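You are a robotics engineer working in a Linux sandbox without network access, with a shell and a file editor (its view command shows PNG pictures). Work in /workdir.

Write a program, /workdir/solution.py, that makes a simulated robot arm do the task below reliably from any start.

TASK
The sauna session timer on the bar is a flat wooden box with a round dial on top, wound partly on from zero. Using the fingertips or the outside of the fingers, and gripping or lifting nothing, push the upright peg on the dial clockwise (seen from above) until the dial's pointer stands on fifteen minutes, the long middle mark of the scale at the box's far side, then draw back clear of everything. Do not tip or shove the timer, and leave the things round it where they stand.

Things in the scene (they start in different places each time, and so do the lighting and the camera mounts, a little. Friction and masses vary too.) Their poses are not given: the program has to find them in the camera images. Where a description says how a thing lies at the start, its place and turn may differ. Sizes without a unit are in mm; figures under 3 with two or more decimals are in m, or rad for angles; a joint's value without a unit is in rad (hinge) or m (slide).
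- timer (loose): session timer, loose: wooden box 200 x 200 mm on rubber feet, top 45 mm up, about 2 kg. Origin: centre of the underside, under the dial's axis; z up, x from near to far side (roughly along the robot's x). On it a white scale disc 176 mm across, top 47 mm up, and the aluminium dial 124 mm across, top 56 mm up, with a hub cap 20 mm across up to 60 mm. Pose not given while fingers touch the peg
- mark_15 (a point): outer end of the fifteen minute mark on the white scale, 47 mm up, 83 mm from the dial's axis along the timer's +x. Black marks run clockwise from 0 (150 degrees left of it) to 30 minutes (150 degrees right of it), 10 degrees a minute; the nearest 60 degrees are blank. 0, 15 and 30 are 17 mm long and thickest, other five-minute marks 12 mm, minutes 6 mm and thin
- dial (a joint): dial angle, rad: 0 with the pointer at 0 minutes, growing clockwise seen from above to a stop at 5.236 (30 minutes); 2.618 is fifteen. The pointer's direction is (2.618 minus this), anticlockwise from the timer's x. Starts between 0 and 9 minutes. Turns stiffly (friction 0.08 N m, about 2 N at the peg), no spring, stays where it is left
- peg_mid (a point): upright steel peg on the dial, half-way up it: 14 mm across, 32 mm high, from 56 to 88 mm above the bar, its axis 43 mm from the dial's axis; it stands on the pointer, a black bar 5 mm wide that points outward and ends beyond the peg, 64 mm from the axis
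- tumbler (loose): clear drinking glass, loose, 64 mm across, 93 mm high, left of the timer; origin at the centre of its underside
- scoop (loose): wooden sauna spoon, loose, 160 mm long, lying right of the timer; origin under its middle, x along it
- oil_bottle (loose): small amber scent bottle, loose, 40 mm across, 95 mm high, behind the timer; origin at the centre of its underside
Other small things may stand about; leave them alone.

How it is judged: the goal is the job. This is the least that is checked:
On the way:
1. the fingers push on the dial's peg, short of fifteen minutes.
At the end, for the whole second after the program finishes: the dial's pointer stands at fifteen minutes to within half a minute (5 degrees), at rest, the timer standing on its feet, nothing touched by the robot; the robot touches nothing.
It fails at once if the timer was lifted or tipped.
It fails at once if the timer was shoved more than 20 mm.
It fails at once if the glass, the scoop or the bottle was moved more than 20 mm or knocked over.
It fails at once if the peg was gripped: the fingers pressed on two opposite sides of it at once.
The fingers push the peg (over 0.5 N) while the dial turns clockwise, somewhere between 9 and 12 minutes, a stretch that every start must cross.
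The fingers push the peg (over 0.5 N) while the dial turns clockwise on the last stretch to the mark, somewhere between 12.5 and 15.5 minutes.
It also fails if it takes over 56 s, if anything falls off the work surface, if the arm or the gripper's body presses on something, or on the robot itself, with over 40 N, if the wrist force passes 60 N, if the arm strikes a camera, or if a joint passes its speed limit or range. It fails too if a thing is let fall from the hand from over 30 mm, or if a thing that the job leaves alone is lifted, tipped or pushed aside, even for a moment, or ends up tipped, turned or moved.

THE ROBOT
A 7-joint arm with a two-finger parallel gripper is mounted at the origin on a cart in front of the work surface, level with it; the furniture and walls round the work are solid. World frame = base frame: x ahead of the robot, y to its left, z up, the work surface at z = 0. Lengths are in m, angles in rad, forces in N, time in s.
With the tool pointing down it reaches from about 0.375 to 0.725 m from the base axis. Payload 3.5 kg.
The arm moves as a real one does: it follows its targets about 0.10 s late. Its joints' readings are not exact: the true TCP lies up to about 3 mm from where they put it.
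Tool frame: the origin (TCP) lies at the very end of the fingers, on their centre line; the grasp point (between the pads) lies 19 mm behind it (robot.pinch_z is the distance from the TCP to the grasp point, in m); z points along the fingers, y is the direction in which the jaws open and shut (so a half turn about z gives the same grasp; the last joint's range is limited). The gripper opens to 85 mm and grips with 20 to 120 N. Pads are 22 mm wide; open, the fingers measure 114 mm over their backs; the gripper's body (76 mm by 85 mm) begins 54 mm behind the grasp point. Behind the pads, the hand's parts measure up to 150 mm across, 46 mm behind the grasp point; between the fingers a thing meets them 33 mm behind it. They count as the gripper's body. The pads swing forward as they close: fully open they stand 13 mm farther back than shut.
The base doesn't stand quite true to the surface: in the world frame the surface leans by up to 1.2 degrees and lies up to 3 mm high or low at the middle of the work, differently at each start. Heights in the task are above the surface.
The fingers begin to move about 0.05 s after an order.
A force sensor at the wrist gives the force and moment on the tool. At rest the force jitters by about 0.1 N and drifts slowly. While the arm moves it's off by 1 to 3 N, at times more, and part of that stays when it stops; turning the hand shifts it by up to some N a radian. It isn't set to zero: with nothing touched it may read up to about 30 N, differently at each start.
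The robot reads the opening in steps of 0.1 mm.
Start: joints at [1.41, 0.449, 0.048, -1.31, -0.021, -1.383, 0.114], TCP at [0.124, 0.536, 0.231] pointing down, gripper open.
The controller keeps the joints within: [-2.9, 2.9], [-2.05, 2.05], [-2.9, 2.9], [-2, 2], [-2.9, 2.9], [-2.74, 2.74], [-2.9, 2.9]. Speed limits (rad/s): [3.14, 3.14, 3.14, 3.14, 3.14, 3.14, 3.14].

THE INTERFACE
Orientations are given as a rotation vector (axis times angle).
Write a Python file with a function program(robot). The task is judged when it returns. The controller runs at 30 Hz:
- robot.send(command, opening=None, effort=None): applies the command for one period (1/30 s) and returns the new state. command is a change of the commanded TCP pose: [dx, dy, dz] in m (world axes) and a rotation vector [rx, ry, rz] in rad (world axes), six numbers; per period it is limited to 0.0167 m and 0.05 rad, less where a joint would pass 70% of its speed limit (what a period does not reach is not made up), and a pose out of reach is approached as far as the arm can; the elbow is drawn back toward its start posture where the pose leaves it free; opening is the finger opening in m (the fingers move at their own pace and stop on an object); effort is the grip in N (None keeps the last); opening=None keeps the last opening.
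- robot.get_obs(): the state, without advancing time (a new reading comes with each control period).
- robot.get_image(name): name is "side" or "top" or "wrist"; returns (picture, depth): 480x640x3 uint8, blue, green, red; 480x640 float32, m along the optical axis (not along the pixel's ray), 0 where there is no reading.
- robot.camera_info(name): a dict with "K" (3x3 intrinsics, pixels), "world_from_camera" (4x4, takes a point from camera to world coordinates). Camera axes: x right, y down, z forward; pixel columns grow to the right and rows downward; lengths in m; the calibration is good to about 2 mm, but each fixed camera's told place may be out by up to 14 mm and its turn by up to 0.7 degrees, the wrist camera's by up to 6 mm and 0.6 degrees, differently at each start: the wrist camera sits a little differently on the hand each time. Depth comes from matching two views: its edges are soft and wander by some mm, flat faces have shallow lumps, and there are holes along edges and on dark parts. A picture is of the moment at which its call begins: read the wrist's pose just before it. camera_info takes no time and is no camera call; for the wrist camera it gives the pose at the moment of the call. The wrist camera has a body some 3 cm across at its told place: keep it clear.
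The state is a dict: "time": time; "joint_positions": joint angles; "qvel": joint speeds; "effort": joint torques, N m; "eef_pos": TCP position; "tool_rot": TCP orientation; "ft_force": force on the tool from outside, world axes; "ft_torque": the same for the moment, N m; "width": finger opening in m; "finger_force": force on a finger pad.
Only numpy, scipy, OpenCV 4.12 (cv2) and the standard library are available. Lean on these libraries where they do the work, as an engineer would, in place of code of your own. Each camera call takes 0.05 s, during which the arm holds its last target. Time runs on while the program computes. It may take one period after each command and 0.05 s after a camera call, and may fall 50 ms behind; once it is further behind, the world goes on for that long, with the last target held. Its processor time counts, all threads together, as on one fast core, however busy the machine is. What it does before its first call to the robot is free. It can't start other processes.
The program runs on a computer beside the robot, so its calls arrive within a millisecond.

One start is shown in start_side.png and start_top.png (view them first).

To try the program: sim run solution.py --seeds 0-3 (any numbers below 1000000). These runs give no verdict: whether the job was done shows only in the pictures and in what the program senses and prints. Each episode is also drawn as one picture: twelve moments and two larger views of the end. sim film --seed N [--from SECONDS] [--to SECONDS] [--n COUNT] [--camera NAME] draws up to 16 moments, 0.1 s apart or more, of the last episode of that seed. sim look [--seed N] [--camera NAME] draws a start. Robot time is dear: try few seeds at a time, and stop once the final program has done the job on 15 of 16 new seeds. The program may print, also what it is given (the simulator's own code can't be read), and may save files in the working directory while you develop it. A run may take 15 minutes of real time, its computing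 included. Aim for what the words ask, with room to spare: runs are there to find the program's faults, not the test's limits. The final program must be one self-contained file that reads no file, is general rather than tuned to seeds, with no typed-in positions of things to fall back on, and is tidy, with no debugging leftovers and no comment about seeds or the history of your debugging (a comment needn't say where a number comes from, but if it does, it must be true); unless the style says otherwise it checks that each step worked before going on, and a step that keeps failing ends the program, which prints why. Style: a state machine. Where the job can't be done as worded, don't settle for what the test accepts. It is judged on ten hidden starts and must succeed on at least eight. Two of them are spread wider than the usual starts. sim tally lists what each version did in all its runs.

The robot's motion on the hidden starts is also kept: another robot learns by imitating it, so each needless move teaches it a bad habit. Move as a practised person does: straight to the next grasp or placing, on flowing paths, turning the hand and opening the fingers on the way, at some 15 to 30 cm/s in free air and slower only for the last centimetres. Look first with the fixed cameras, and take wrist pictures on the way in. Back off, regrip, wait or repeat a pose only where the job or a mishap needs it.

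View /workdir/start_side.png

View /workdir/start_top.png

```bash
cd /workdir; ls -la; sim --help; sim run --help; nproc
```

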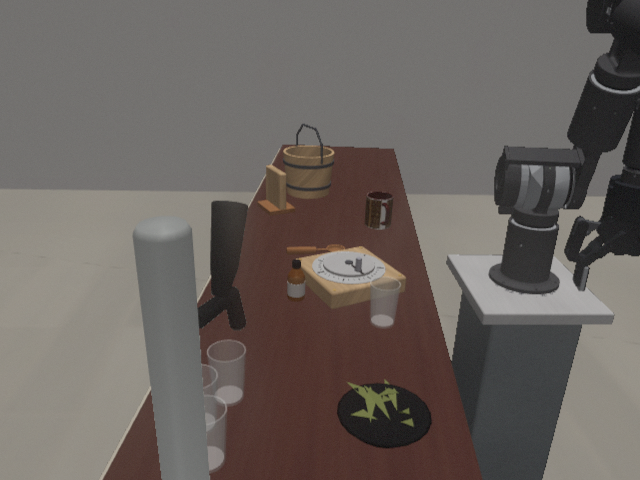

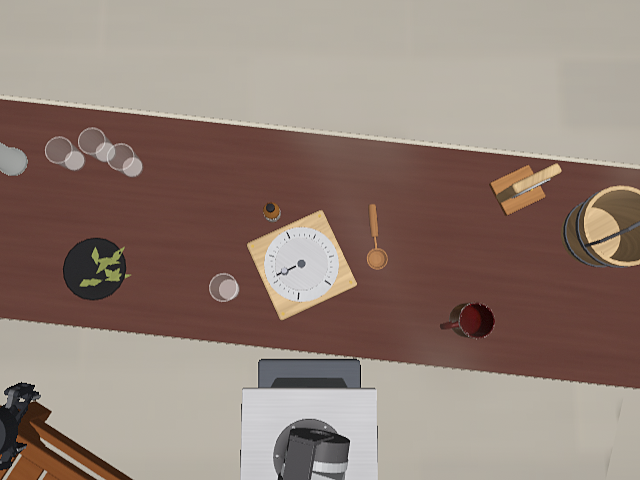

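```text
total 716
drwxr-xr-x  3 agent agent   4096 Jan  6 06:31 .
drwxr-xr-x 23 root  root    4096 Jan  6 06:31 ..
drwxr-xr-x  2 agent agent   4096 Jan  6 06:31 pics
-rw-r--r--  1 agent agent 408158 Jan  1  1970 start_side.png
-rw-r--r--  1 agent agent 309940 Jan  1  1970 start_top.png
usage: sim [-h] {run,look,film,tally} ...

positional arguments:
  {run,look,film,tally}

options:
  -h, --help            show this help message and exit
usage: sim run [-h] [--seeds SEEDS] [--film] program

positional arguments:
  program

options:
  -h, --help     show this help message and exit
  --seeds SEEDS
  --film
4
```

```bash
cd /workdir; mkdir -p dev; cat > dev/cap.py <<'E'
import numpy as np, pickle, time
def program(robot):
    o=robot.get_obs(); print(o); print([a for a in dir(robot) if not a.startswith('_')], robot.pinch_z)
    d={'obs':o}
    for n in ['top','side','wrist']:
        ci=robot.camera_info(n); d[n]=(robot.get_image(n),ci); print(n,ci)
    pickle.dump(d,open('/workdir/dev/cap_%d.pkl'%(time.time()*1000),'wb'))
E
sim run dev/cap.py --seeds 0-3; ls dev pics; sim look --help; sim film --help
```

```text
seed 0: ran (1.45 s)
  peaks (forces smoothed over 0.04 s; joint_speed as a share of its limit): {'wrist_N': 0.01, 'joint_speed': 0.0}
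  printed:
    {'time': 0.0, 'joint_positions': array([ 1.40898509,  0.45130376,  0.05049288, -1.3123805 , -0.01755606,
           -1.38323076,  0.11437663]), 'qvel': array([-0.00088791, -0.00056523, -0.0006251 ,  0.000422  ,  0.00046419,
            0.00117934,  0.00027653]), 'effort': array([-3.80571306e-02, -3.30728765e+01, -2.10402679e+00,  1.39618074e+01,
           -1.25594086e+00, -8.31365120e-01,  1.02102230e-02]), 'eef_pos': array([0.12196388, 0.53530134, 0.22875443]), 'tool_rot': array([ 2.45910106,  1.95507206, -0.01061752]), 'ft_force': array([ 2.73739941,  5.14506803, -8.61057532]), 'ft_torque': array([ 0.13585397, -0.16993566, -0.05950915]), 'finger_force': 0.0, 'width': 0.085386}
    ['MotionError', 'camera_info', 'get_image', 'get_obs', 'pinch_z', 'send'] 0.0187
    top {'K': array([[566.2211687 ,   0.        , 315.52146218],
           [  0.        , 566.2211687 , 239.06501573],
           [  0.        ,   0.        ,   1.        ]]), 'world_from_camera': array([[-0.0030764 , -0.98742565,  0.15805416,  0.32142479],
           [-0.99994985,  0.00454395,  0.00892458, -0.00591047],
           [-0.00953055, -0.15801878, -0.98739011,  1.37592514],
           [ 0.        ,  0.        ,  0.        ,  1.        ]])}
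    side {'K': array([[546.51283362,   0.        , 314.64535339],
           [  0.        , 546.51283362, 248.03624431],
           [  0.        ,   0.        ,   1.        ]]), 'world_from_camera': array([[-0.99912241,  0.02179355, -0.03576955,  0.55544933],
           [ 0.04152097,  0.40285925, -0.91431966,  1.19611815],
           [-0.00551618, -0.91500244, -0.40341059,  0.60450561],
           [ 0.        ,  0.        ,  0.        ,  1.        ]])}
    wrist {'K': array([[440.60896054,   0.        , 310.00982878],
           [  0.        , 440.60896054, 245.55752735],
           [  0.        ,   0.        ,   1.        ]]), 'world_from_camera': array([[ 0.97421294, -0.21405458, -0.07134266,  0.13497409],
           [-0.22557535, -0.93099791, -0.28698197,  0.60859106],
           [-0.00499006,  0.2956747 , -0.95527565,  0.37085527],
           [ 0.        ,  0.        ,  0.        ,  1.        ]])}
seed 1: ran (1.45 s)
  peaks (forces smoothed over 0.04 s; joint_speed as a share of its limit): {'wrist_N': 0.28, 'joint_speed': 0.0}
  printed:
    {'time': 0.0, 'joint_positions': array([ 1.41252585,  0.44894297,  0.0504062 , -1.31237343, -0.01764747,
           -1.38198394,  0.11460871]), 'qvel': array([ 0.00118353, -0.00028944,  0.002284  ,  0.00046407,  0.0013073 ,
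            0.00077143,  0.00072222]), 'effort': array([-9.63493002e-01, -4.02137077e+01, -2.34532717e+00,  1.40375280e+01,
           -1.23476731e+00,  5.52272454e-03,  9.73225277e-03]), 'eef_pos': array([0.12018904, 0.53615575, 0.23005885]), 'tool_rot': array([-2.45407434, -1.95759277,  0.00634303]), 'ft_force': array([ 0.73407891, -4.98780223, -2.2225889 ]), 'ft_torque': array([-0.05627622,  0.00900836, -0.04908607]), 'finger_force': 0.0, 'width': 0.085386}
    ['MotionError', 'camera_info', 'get_image', 'get_obs', 'pinch_z', 'send'] 0.0187
    top {'K': array([[566.2211687 ,   0.        , 315.52146218],
           [  0.        , 566.2211687 , 239.06501573],
           [  0.        ,   0.        ,   1.        ]]), 'world_from_camera': array([[-1.88641866e-02, -9.92790044e-01,  1.18372595e-01,
             3.33412134e-01],
           [-9.99822017e-01,  1.86987168e-02, -2.50842814e-03,
             3.22772823e-03],
           [ 2.76926856e-04, -1.18398846e-01, -9.92966080e-01,
             1.36529073e+00],
           [ 0.00000000e+00,  0.00000000e+00,  0.00000000e+00,
             1.00000000e+00]])}
    side {'K': array([[546.51283362,   0.        , 314.64535339],
           [  0.        , 546.51283362, 248.03624431],
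           [  0.        ,   0.        ,   1.        ]]), 'world_from_camera': array([[-0.99814682,  0.01318588, -0.05940587,  0.58317824],
           [ 0.05965357,  0.40479613, -0.91245907,  1.20760389],
           [ 0.01201569, -0.91431189, -0.40483255,  0.61004643],
           [ 0.        ,  0.        ,  0.        ,  1.        ]])}
    wrist {'K': array([[440.60896054,   0.        , 310.00982878],
           [  0.        , 440.60896054, 245.55752735],
           [  0.        ,   0.        ,   1.        ]]), 'world_from_camera': array([[ 0.97495811, -0.21114995, -0.06980249,  0.13282239],
           [-0.222328  , -0.93276245, -0.28376833,  0.60899422],
           [-0.00519148,  0.29218128, -0.95634886,  0.37242556],
           [ 0.        ,  0.        ,  0.        ,  1.        ]])}
seed 2: ran (1.45 s)
  peaks (forces smoothed over 0.04 s; joint_speed as a share of its limit): {'wrist_N': 0.01, 'joint_speed': 0.0}
  printed:
    {'time': 0.0, 'joint_positions': array([ 1.40841961,  0.44894395,  0.05047697, -1.31239376, -0.01756115,
           -1.38321551,  0.1144535 ]), 'qvel': array([ 4.11053873e-04, -8.64992141e-05,  6.39252782e-04, -1.10273627e-03,
            4.35715567e-04, -1.63266552e-04, -1.61925878e-05]), 'effort': array([ 9.03484752e-02, -4.08666479e+01, -2.24771858e+00,  1.39799409e+01,
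           -1.24469636e+00, -8.33613646e-01,  2.71916761e-03]), 'eef_pos': array([0.12228265, 0.53527192, 0.23004374]), 'tool_rot': array([-2.45850708, -1.95329582,  0.00785382]), 'ft_force': array([-0.20570727, -1.83253848, -7.41141394]), 'ft_torque': array([ 0.05018431,  0.10962623, -0.02932312]), 'finger_force': 0.0, 'width': 0.085386}
    ['MotionError', 'camera_info', 'get_image', 'get_obs', 'pinch_z', 'send'] 0.0187
    top {'K': array([[566.2211687 ,   0.        , 315.52146218],
           [  0.        , 566.2211687 , 239.06501573],
           [  0.        ,   0.        ,   1.        ]]), 'world_from_camera': array([[-0.03031509, -0.98638587,  0.16162894,  0.29919228],
           [-0.99926495,  0.03370383,  0.01826516, -0.02903301],
           [-0.02346401, -0.16095643, -0.98668256,  1.39854726],
           [ 0.        ,  0.        ,  0.        ,  1.        ]])}
    side {'K': array([[546.51283362,   0.        , 314.64535339],
           [  0.        , 546.51283362, 248.03624431],
           [  0.        ,   0.        ,   1.        ]]), 'world_from_camera': array([[-0.99846529,  0.04619531, -0.03054585,  0.57817239],
           [ 0.04715624,  0.41994368, -0.90632422,  1.19824559],
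           [-0.02904039, -0.90637371, -0.42147759,  0.62549078],
           [ 0.        ,  0.        ,  0.        ,  1.        ]])}
    wrist {'K': array([[440.60896054,   0.        , 310.00982878],
           [  0.        , 440.60896054, 245.55752735],
           [  0.        ,   0.        ,   1.        ]]), 'world_from_camera': array([[ 0.9740646 , -0.21479029, -0.07115672,  0.13529403],
           [-0.2262118 , -0.93154411, -0.28469949,  0.6082316 ],
           [-0.00513494,  0.29341219, -0.95597224,  0.37230077],
           [ 0.        ,  0.        ,  0.        ,  1.        ]])}
seed 3: ran (1.45 s)
  peaks (forces smoothed over 0.04 s; joint_speed as a share of its limit): {'wrist_N': 0.03, 'joint_speed': 0.0}
  printed:
    {'time': 0.0, 'joint_positions': array([ 1.40836817,  0.44894352,  0.05047348, -1.3123814 , -0.01763143,
           -1.38080471,  0.11482245]), 'qvel': array([-3.79535551e-04,  3.17254406e-04, -1.41927586e-04, -3.61353372e-04,
            1.33677291e-04, -1.09921239e-03,  4.46735615e-05]), 'effort': array([ 6.51894192e-01, -4.06698095e+01, -1.99298221e+00,  1.39787612e+01,
           -1.16840711e+00, -1.51233365e-02,  1.20410607e-02]), 'eef_pos': array([0.12242228, 0.53603622, 0.2300515 ]), 'tool_rot': array([-2.45761478, -1.95175293,  0.00508419]), 'ft_force': array([2.45369216, 0.04976682, 0.34562006]), 'ft_torque': array([ 0.00180688, -0.0345599 , -0.02132416]), 'finger_force': 0.0, 'width': 0.085386}
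    ['MotionError', 'camera_info', 'get_image', 'get_obs', 'pinch_z', 'send'] 0.0187
    top {'K': array([[566.2211687 ,   0.        , 315.52146218],
           [  0.        , 566.2211687 , 239.06501573],
           [  0.        ,   0.        ,   1.        ]]), 'world_from_camera': array([[-0.0120188 , -0.98681021,  0.1614347 ,  0.29083766],
           [-0.99991004,  0.01282244,  0.00393719, -0.01754776],
           [-0.00595525, -0.16137285, -0.98687554,  1.38668764],
           [ 0.        ,  0.        ,  0.        ,  1.        ]])}
    side {'K': array([[546.51283362,   0.        , 314.64535339],
           [  0.        , 546.51283362, 248.03624431],
           [  0.        ,   0.        ,   1.        ]]), 'world_from_camera': array([[-0.9997801 ,  0.00602946, -0.02008455,  0.54258442],
           [ 0.02078862,  0.41069797, -0.91153443,  1.20441694],
           [ 0.00275262, -0.91175152, -0.410733  ,  0.61245274],
           [ 0.        ,  0.        ,  0.        ,  1.        ]])}
    wrist {'K': array([[440.60896054,   0.        , 310.00982878],
           [  0.        , 440.60896054, 245.55752735],
           [  0.        ,   0.        ,   1.        ]]), 'world_from_camera': array([[ 0.97397313, -0.21527702, -0.07093765,  0.1354083 ],
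           [-0.22660052, -0.93216567, -0.28234619,  0.60864646],
           [-0.005343  ,  0.29107211, -0.9566862 ,  0.37251165],
           [ 0.        ,  0.        ,  0.        ,  1.        ]])}
4 run
dev:
cap.py
cap_1799217120811.pkl
cap_1799217120847.pkl
cap_1799217120883.pkl
cap_1799217121077.pkl

pics:
usage: sim look [-h] [--seed SEED] [--camera CAMERA]

options:
  -h, --help       show this help message and exit
  --seed SEED
  --camera CAMERA
usage: sim film [-h] [--seed SEED] [--from START] [--to STOP] [--n N]
                [--camera CAMERA]

options:
  -h, --help       show this help message and exit
  --seed SEED
  --from START
  --to STOP
  --n N
  --camera CAMERA
```

```bash
cd /workdir; sim run dev/cap.py --seeds 4-15 >/dev/null; cat > dev/v.py <<'E'
import pickle,glob,cv2,numpy as np
fs=sorted(glob.glob('dev/cap_*.pkl'))
ims=[];
for f in fs:
    d=pickle.load(open(f,'rb')); ims.append(d['top'][0][0])
cv2.imwrite('dev/a.png',np.vstack([np.hstack([cv2.resize(i,(480,360),interpolation=cv2.INTER_AREA) for i in ims[k:k+4]]) for k in range(0,16,4)]))
d=pickle.load(open(fs[0],'rb'))
def dv(z,a,b): return cv2.applyColorMap(np.clip((z-a)/(b-a)*255,0,255).astype('u1'),cv2.COLORMAP_TURBO)
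t,z=d['top'][0]; w,zw=d['wrist'][0]
cr=lambda i:cv2.resize(i[180:360,180:420],(640,480),interpolation=cv2.INTER_NEAREST)
cv2.imwrite('dev/b.png',np.vstack([np.hstack([cr(t),cr(dv(z,1.27,1.45))]),np.hstack([w,dv(zw,0,1.2)])]))
E
python3 dev/v.py; ls pics
```

View /workdir/dev/a.png

View /workdir/dev/b.png

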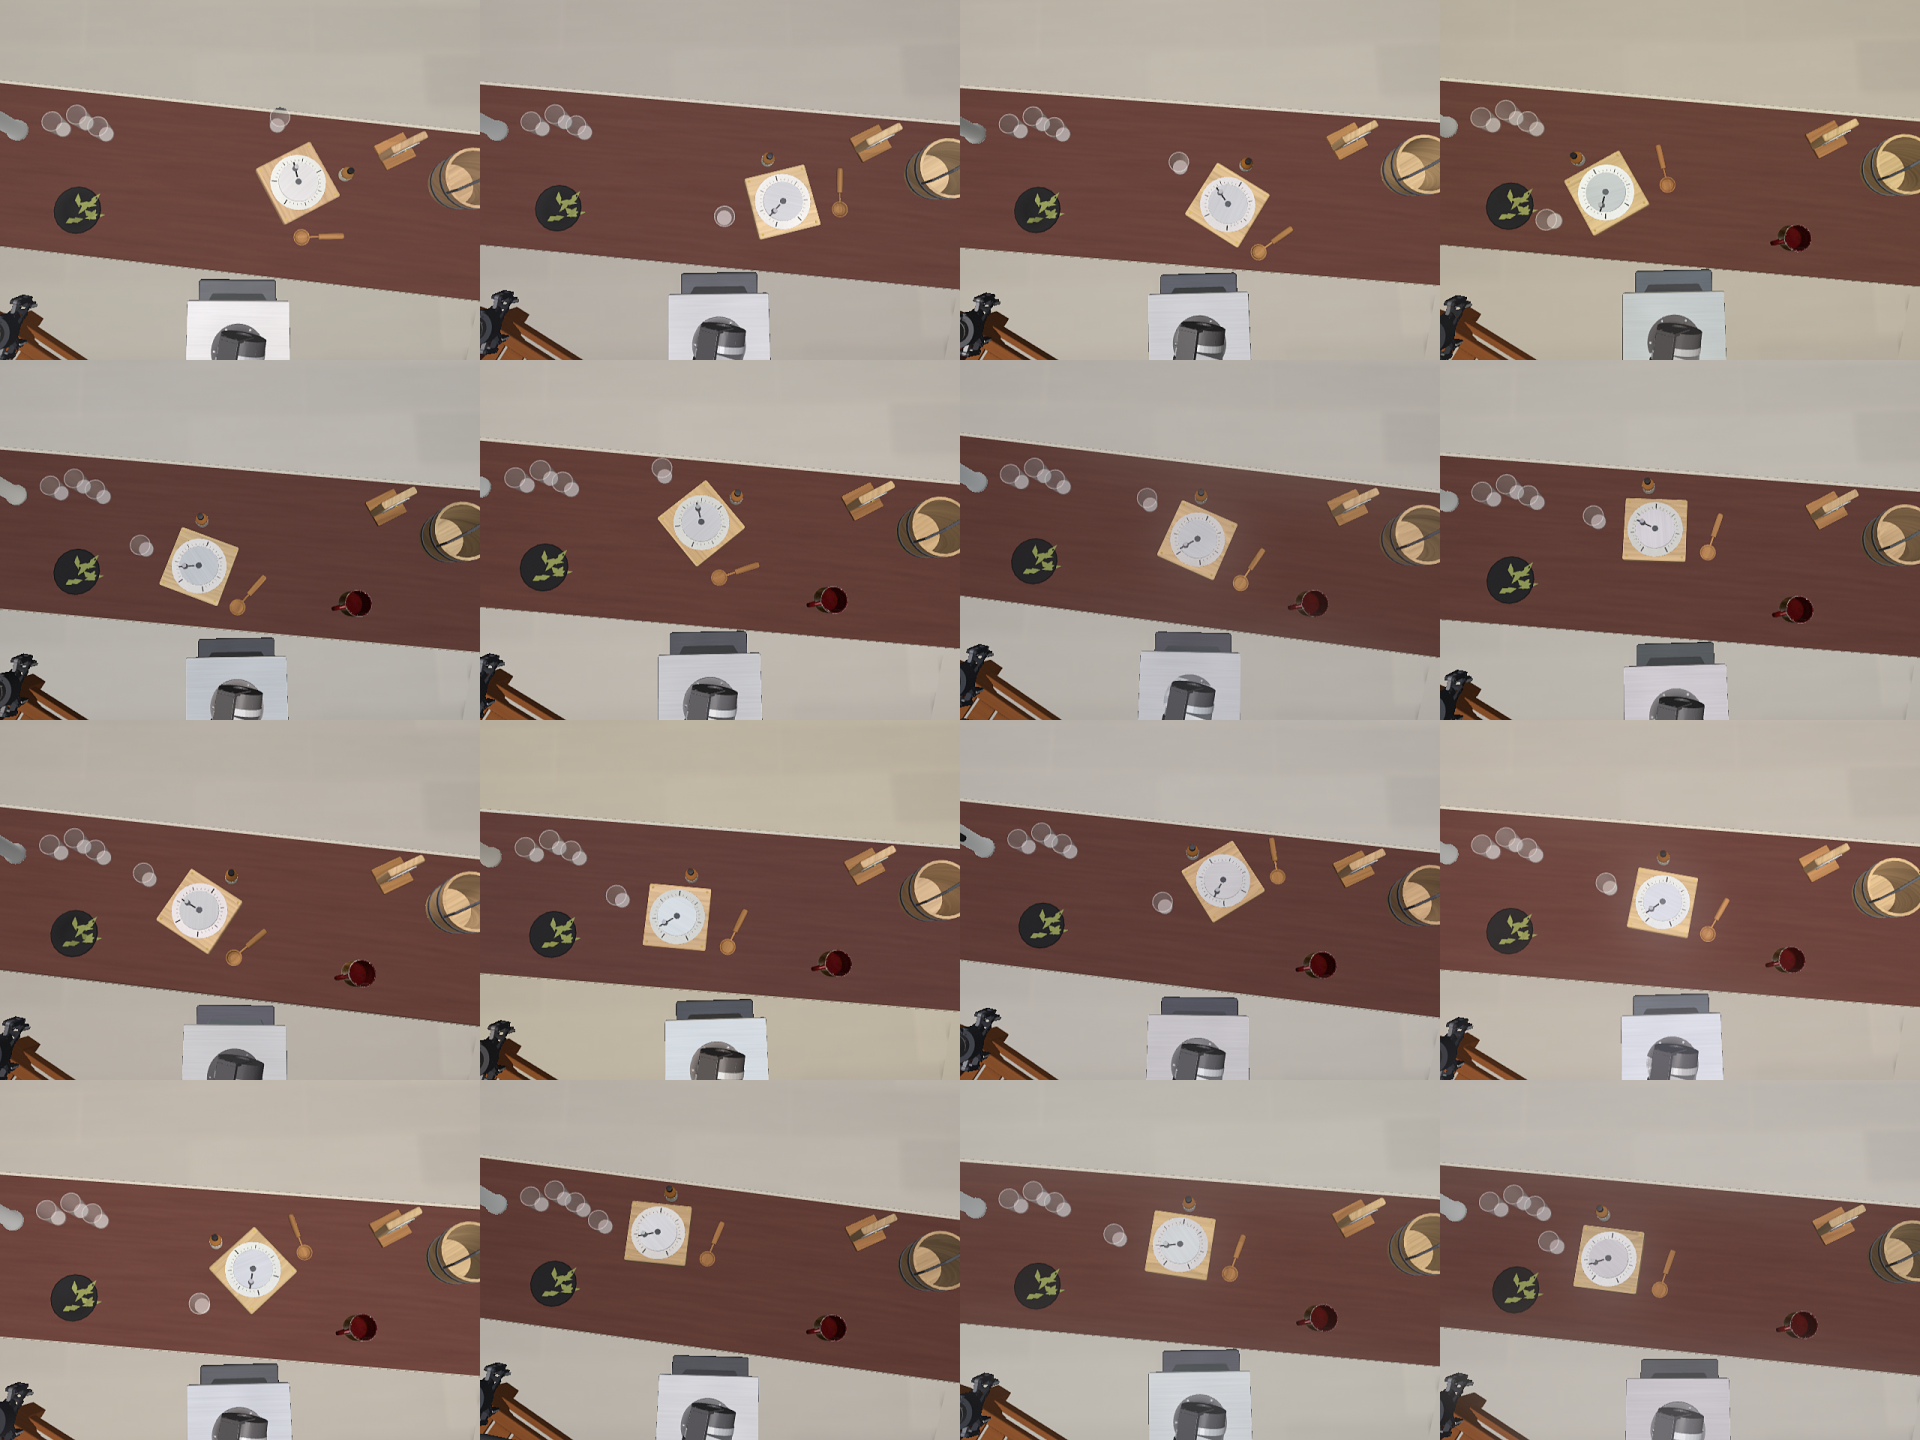

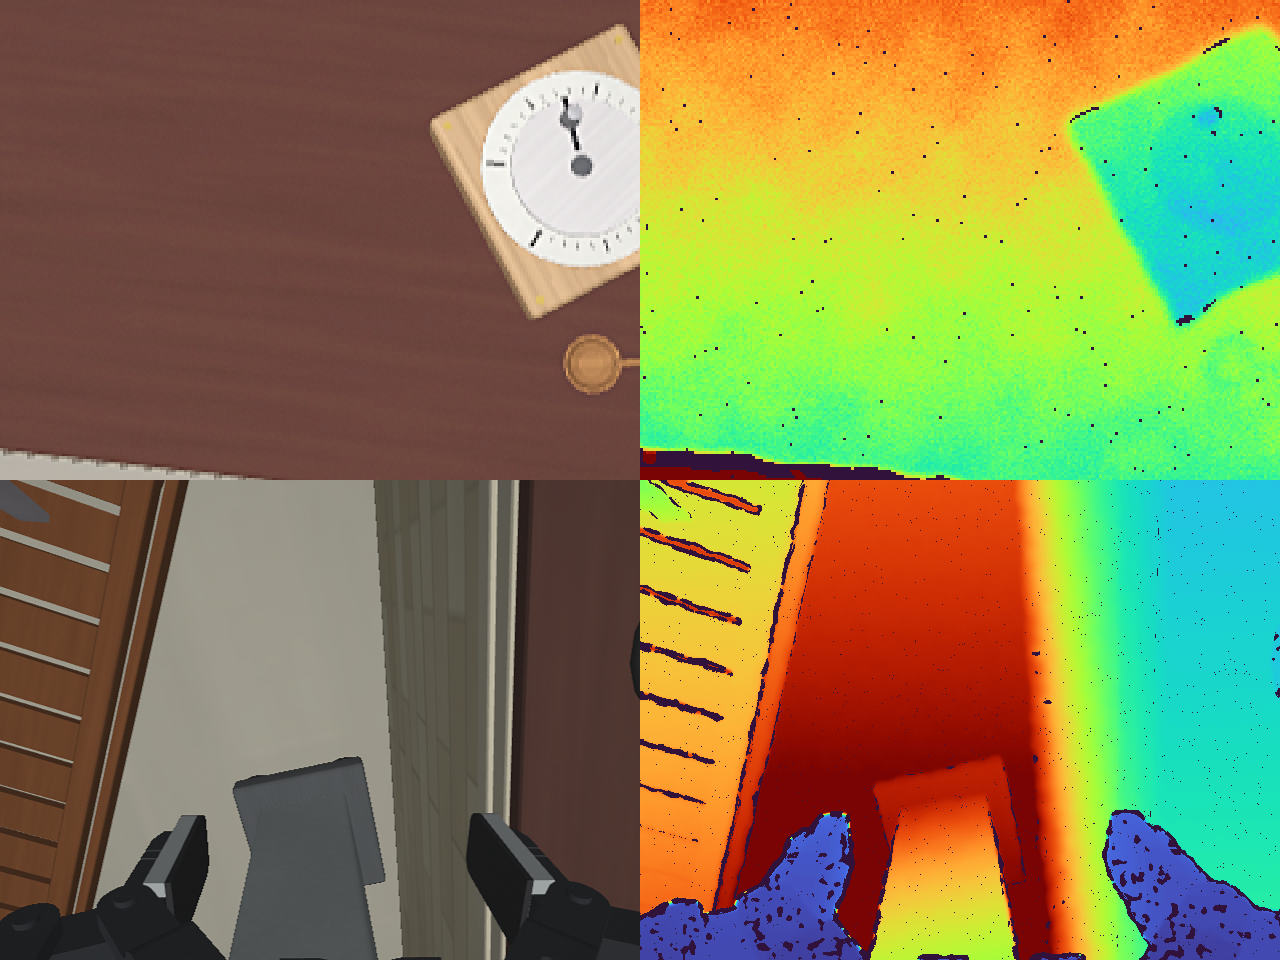

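```bash
cd /workdir; cat > dev/vis.py <<'E'
from dataclasses import dataclass, replace

import cv2
import numpy as np
from scipy.ndimage import gaussian_filter1d
from scipy.optimize import least_squares
from scipy.spatial.transform import Rotation

cv2.setNumThreads(1)
SCALE_Z, SCALE_R = 0.047, 0.088
DIAL_Z, DIAL_R = 0.056, 0.062
MARK_R = 0.083
PEG_ORBIT, PEG_R, PEG_TOP = 0.043, 0.007, 0.088
MINUTE = np.radians(10)

def unit(a):
    return np.stack([np.cos(a), np.sin(a), np.zeros_like(a)], axis=-1)

class View:
    def __init__(self, info, picture, depth):
        self.K, self.pose = info["K"], info["world_from_camera"]
        self.blue = picture[..., 0].astype(np.float32)
        self.depth = depth
    def project(self, p):
        c = (p - self.pose[:3, 3]) @ self.pose[:3, :3]
        return ((c @ self.K.T)[..., :2] / c[..., 2:]).astype(np.float32)
    def plan(self, centre, half, step):
        n=int(round(half/step))
        g=np.arange(-n,n+1)*step
        X,Y=np.meshgrid(g,g)
        p=centre+np.stack([X,Y,0*X],-1)
        return cv2.remap(self.blue,self.project(p),None,cv2.INTER_LINEAR)

def find_disc(v):
    step=0.004
    c=np.array([0.55,0,SCALE_Z]); im=v.plan(c,0.6,step)
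    g=np.arange(-28,29)*step; r=np.hypot(*np.meshgrid(g,g))
    t=((r<SCALE_R)&(r>0.01)).astype(np.float32)
    s=cv2.matchTemplate(im,t,cv2.TM_CCOEFF_NORMED)
    _,best,_,loc=cv2.minMaxLoc(s)
    s2=s.copy(); cv2.circle(s2,loc,25,0,-1)
    return c+np.array([*( (np.array(loc)+28)*step-0.6),0]),best,s2.max()
def coarse(v):
    c,b,b2=find_disc(v)
    a=np.radians(np.arange(360.))
    def prof(rs,z):
        p=c+[0,0,z-SCALE_Z]+rs[:,None,None]*unit(a)
        return cv2.remap(v.blue,v.project(p),None,cv2.INTER_LINEAR).mean(0)
    m=prof(np.linspace(.068,.080,7),SCALE_Z)
    m=gaussian_filter1d(m,1.5,mode='wrap')-gaussian_filter1d(m,8,mode='wrap')
    sc=sum(w*np.roll(m,k) for k,w in zip(range(-150,151,50),[2,1,1,2,1,1,2]))
    return c,np.radians((sc.argmin()+180)%360-180),a[prof(np.linspace(.015,.06,16),DIAL_Z).argmin()],b,b2
E
cat > dev/t1.py <<'E'
import sys,glob,pickle; sys.path.insert(0,'dev')
from vis import *
for f in sorted(glob.glob('dev/cap_*.pkl')):
    (im,z),ci=pickle.load(open(f,'rb'))['top']
    c,y,p,b,b2=coarse(View(ci,im,z)); print(c.round(3),np.degrees([y,p,p-y]).round(),round(b,2),round(b2,2))
E
python3 dev/t1.py
cat dev/vis.py - > dev/hover.py <<'E'
import pickle,time
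def program(robot):
    def grab(n):
        ci=robot.camera_info(n); o=robot.get_obs(); im,z=robot.get_image(n); return ci,im,z,o
    t=grab('top'); c,y,p,_,_=coarse(View(*t[:3]))
    o=robot.get_obs(); pos=o['eef_pos'].copy(); R=Rotation.from_rotvec(o['tool_rot']); x=R.as_matrix()[:,0]; yaw0=np.arctan2(x[1],x[0])
    yaw=p if y<0.6 else p-np.pi
    rec=[t]
    def go(g,y0,y1,T,shots=()):
        nonlocal pos,R
        p0=pos.copy(); n=int(T*30)
        for i in range(1,n+1):
            u=i/n; s=u*u*(3-2*u); q=p0+(g-p0)*s
            Rn=Rotation.from_euler('xz',[np.pi,y0+(y1-y0)*s])
            o=robot.send(np.r_[q-pos,(Rn*R.inv()).as_rotvec()],opening=0.0,effort=20); pos=q;R=Rn
            if i%10==0: print(round(o['time'],2),(o['eef_pos']-pos).round(4),(Rotation.from_rotvec(o['tool_rot'])*R.inv()).as_rotvec().round(3),o['joint_positions'].round(2),o['ft_force'].round(1),o['width'])
        for i in range(8): o=robot.send(np.zeros(6))
        print('err',(o['eef_pos']-pos).round(4),(Rotation.from_rotvec(o['tool_rot'])*R.inv()).as_rotvec().round(3))
        rec.append(grab('wrist'))
    g=c+0.043*unit(p+0.6); g[2]=0.19
    go(g.copy(),yaw0,yaw,3.5)
    g[2]=0.11; go(g.copy(),yaw,yaw,1)
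    rec.append(grab('side'))
    pickle.dump(rec,open('/workdir/dev/hov_%d.pkl'%(time.time()*1000),'wb'))
E
sim run dev/hover.py --seeds 6; sim run dev/hover.py --seeds 12
```

```text
[ 0.526 -0.188  0.047] [-63.  14.  77.] 0.88 0.55
[ 0.438 -0.22   0.047] [ 13. 136. 123.] 0.83 0.47
[ 0.438 -0.1    0.047] [-34.  33.  67.] 0.86 0.45
[0.454 0.22  0.047] [ 29. 163. 134.] 0.86 0.42
[0.438 0.112 0.047] [-22.  90. 112.] 0.86 0.49
[0.562 0.016 0.047] [-51.  16.  67.] 0.86 0.46
[ 0.506 -0.02   0.047] [-23. 119. 142.] 0.86 0.46
[0.566 0.056 0.047] [-4. 64. 68.] 0.86 0.53
[0.486 0.116 0.047] [-32.  60.  92.] 0.85 0.53
[0.474 0.104 0.047] [ -7. 118. 125.] 0.85 0.55
[ 0.594 -0.072  0.047] [ 32. 152. 120.] 0.87 0.45
[0.506 0.024 0.047] [-12. 123. 135.] 0.88 0.47
[ 0.498 -0.04   0.047] [ 42. 171. 129.] 0.88 0.55
[0.602 0.188 0.047] [ -5. 102. 107.] 0.9 0.46
[0.57  0.064 0.047] [-10.  97. 107.] 0.88 0.45
[0.522 0.22  0.047] [ -8. 106. 114.] 0.88 0.48
seed 6: ran (6.53 s)
  peaks (forces smoothed over 0.04 s; joint_speed as a share of its limit): {'wrist_N': 0.56, 'joint_speed': 0.34}
  printed:
    0.38 [-0.0023  0.0066  0.0019] [ 0.002 -0.004 -0.008] [ 1.41  0.43  0.04 -1.34 -0.02 -1.37  0.09] [-2.6  7.4  0.7] 0.04655
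    0.72 [-0.0048  0.0128  0.0034] [ 0.004 -0.005 -0.017] [ 1.37  0.38  0.02 -1.42 -0.01 -1.33 -0.  ] [-2.   7.4  1.6] 0.0
    1.05 [-0.0077  0.0176  0.0039] [ 0.004 -0.005 -0.024] [ 1.31  0.3  -0.02 -1.54  0.   -1.29 -0.17] [-2.5  7.1  0.5] 0.0
    1.38 [-0.0096  0.0208  0.0043] [ 0.005 -0.005 -0.028] [ 1.22  0.22 -0.07 -1.66  0.01 -1.25 -0.4 ] [-2.2  6.1  0.3] 0.0
    1.72 [-0.0106  0.0223  0.0045] [ 0.006 -0.004 -0.032] [ 1.1   0.16 -0.14 -1.75  0.02 -1.22 -0.69] [-4.   7.   0.6] 0.0
    2.05 [-0.0107  0.0222  0.0048] [ 0.007 -0.004 -0.031] [ 0.95  0.15 -0.21 -1.79  0.04 -1.2  -1.03] [-3.8  7.6  0.2] 0.0
    2.38 [-0.0125  0.019   0.0043] [ 0.004  0.003 -0.029] [ 0.78  0.18 -0.27 -1.77  0.06 -1.2  -1.37] [-3.6  7.7  0.3] 0.0
    2.72 [-0.0104  0.0163  0.0041] [ 0.006  0.003 -0.025] [ 0.59  0.24 -0.29 -1.72  0.08 -1.2  -1.67] [-1.9  7.3 -0.4] 0.0
    3.05 [-0.0067  0.0089  0.004 ] [ 0.006  0.001 -0.024] [ 0.43  0.3  -0.28 -1.65  0.09 -1.2  -1.89] [-2.8  7.5  1.3] 0.0
    3.38 [-0.0022  0.0026  0.0035] [ 0.007  0.001 -0.016] [ 0.32  0.34 -0.25 -1.6   0.1  -1.21 -2.01] [-3.3  6.6  0.8] 0.0
    err [0.0035 0.0007 0.0021] [ 0.006  0.001 -0.001]
    4.2 [0.0041 0.0008 0.0129] [ 0.007 -0.004 -0.002] [ 0.26  0.35 -0.2  -1.61  0.08 -1.18 -2.03] [-2.5  7.2  1.2] 0.0
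    4.53 [ 0.0037 -0.0002  0.0137] [ 0.006 -0.001 -0.002] [ 0.25  0.39 -0.18 -1.67  0.08 -1.09 -2.03] [-3.9  6.8  0.8] 0.0
    4.87 [0.0035 0.0001 0.005 ] [ 0.006 -0.001 -0.003] [ 0.23  0.42 -0.16 -1.71  0.09 -1.01 -2.04] [-2.7  6.9  0.5] 0.0
    err [0.0035 0.0004 0.002 ] [ 0.007 -0.    -0.003]
seed 6 drawn, picture: /workdir/pics/film_17_6.png
1 run
seed 12: ran (6.53 s)
  peaks (forces smoothed over 0.04 s; joint_speed as a share of its limit): {'wrist_N': 0.53, 'joint_speed': 0.22}
  printed:
    0.38 [-0.0065  0.0049  0.0015] [ 0.002 -0.002 -0.   ] [ 1.4   0.44  0.04 -1.32 -0.02 -1.37  0.09] [ 2.4  7.2 -2.1] 0.04655
    0.72 [-0.0105  0.0084  0.002 ] [ 0.002 -0.002 -0.007] [ 1.36  0.42  0.03 -1.36 -0.01 -1.36  0.01] [ 1.4  7.1 -1.7] 0.0
    1.05 [-0.0127  0.0106  0.0025] [ 0.003 -0.002 -0.015] [ 1.28  0.39  0.01 -1.42 -0.   -1.33 -0.13] [ 1.1  6.7 -1.9] 0.0
    1.38 [-0.0153  0.0122  0.0028] [ 0.003 -0.002 -0.018] [ 1.17  0.37 -0.02 -1.46  0.01 -1.31 -0.32] [ 2.1  6.  -2. ] 0.0
    1.72 [-0.0167  0.0128  0.0046] [ 0.005 -0.003 -0.019] [ 1.04  0.37 -0.04 -1.47  0.02 -1.29 -0.53] [ 1.6  5.6 -1.9] 0.0
    2.05 [-0.018   0.0112  0.0036] [ 0.002 -0.    -0.019] [ 0.89  0.4  -0.05 -1.45  0.02 -1.29 -0.75] [ 3.5  7.2 -1. ] 0.0
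    2.38 [-0.0158  0.0095  0.0037] [ 0.003 -0.002 -0.021] [ 0.74  0.45 -0.05 -1.39  0.02 -1.3  -0.95] [ 3.2  6.  -2.4] 0.0
    2.72 [-0.0136  0.0076  0.0034] [ 0.004 -0.002 -0.019] [ 0.61  0.51 -0.03 -1.31  0.02 -1.32 -1.11] [ 2.2  7.6 -2.1] 0.0
    3.05 [-0.0095  0.0045  0.0031] [ 0.003 -0.002 -0.014] [ 0.51  0.57  0.   -1.23  0.   -1.34 -1.23] [ 2.3  7.2 -2.3] 0.0
    3.38 [-0.0035  0.0037  0.0016] [ 0.004 -0.003 -0.005] [ 0.45  0.61  0.03 -1.16 -0.01 -1.36 -1.3 ] [ 2.4  6.7 -2.1] 0.0
    err [0.0004 0.0012 0.0009] [ 0.003 -0.     0.002]
    4.2 [0.0007 0.0011 0.011 ] [ 0.004 -0.002  0.001] [ 0.43  0.63  0.05 -1.16 -0.02 -1.35 -1.31] [ 1.5  7.5 -1.7] 0.0
    4.53 [0.0001 0.0017 0.0118] [0.004 0.001 0.002] [ 0.43  0.66  0.05 -1.22 -0.03 -1.26 -1.31] [ 1.8  6.7 -1.3] 0.0
    4.87 [0.0001 0.0008 0.0034] [0.003 0.    0.001] [ 0.43  0.68  0.04 -1.27 -0.03 -1.2  -1.31] [ 1.9  6.7 -2. ] 0.0
    err [0.0005 0.0002 0.0011] [ 0.002 -0.001 -0.   ]
seed 12 drawn, picture: /workdir/pics/film_18_12.png
1 run
```

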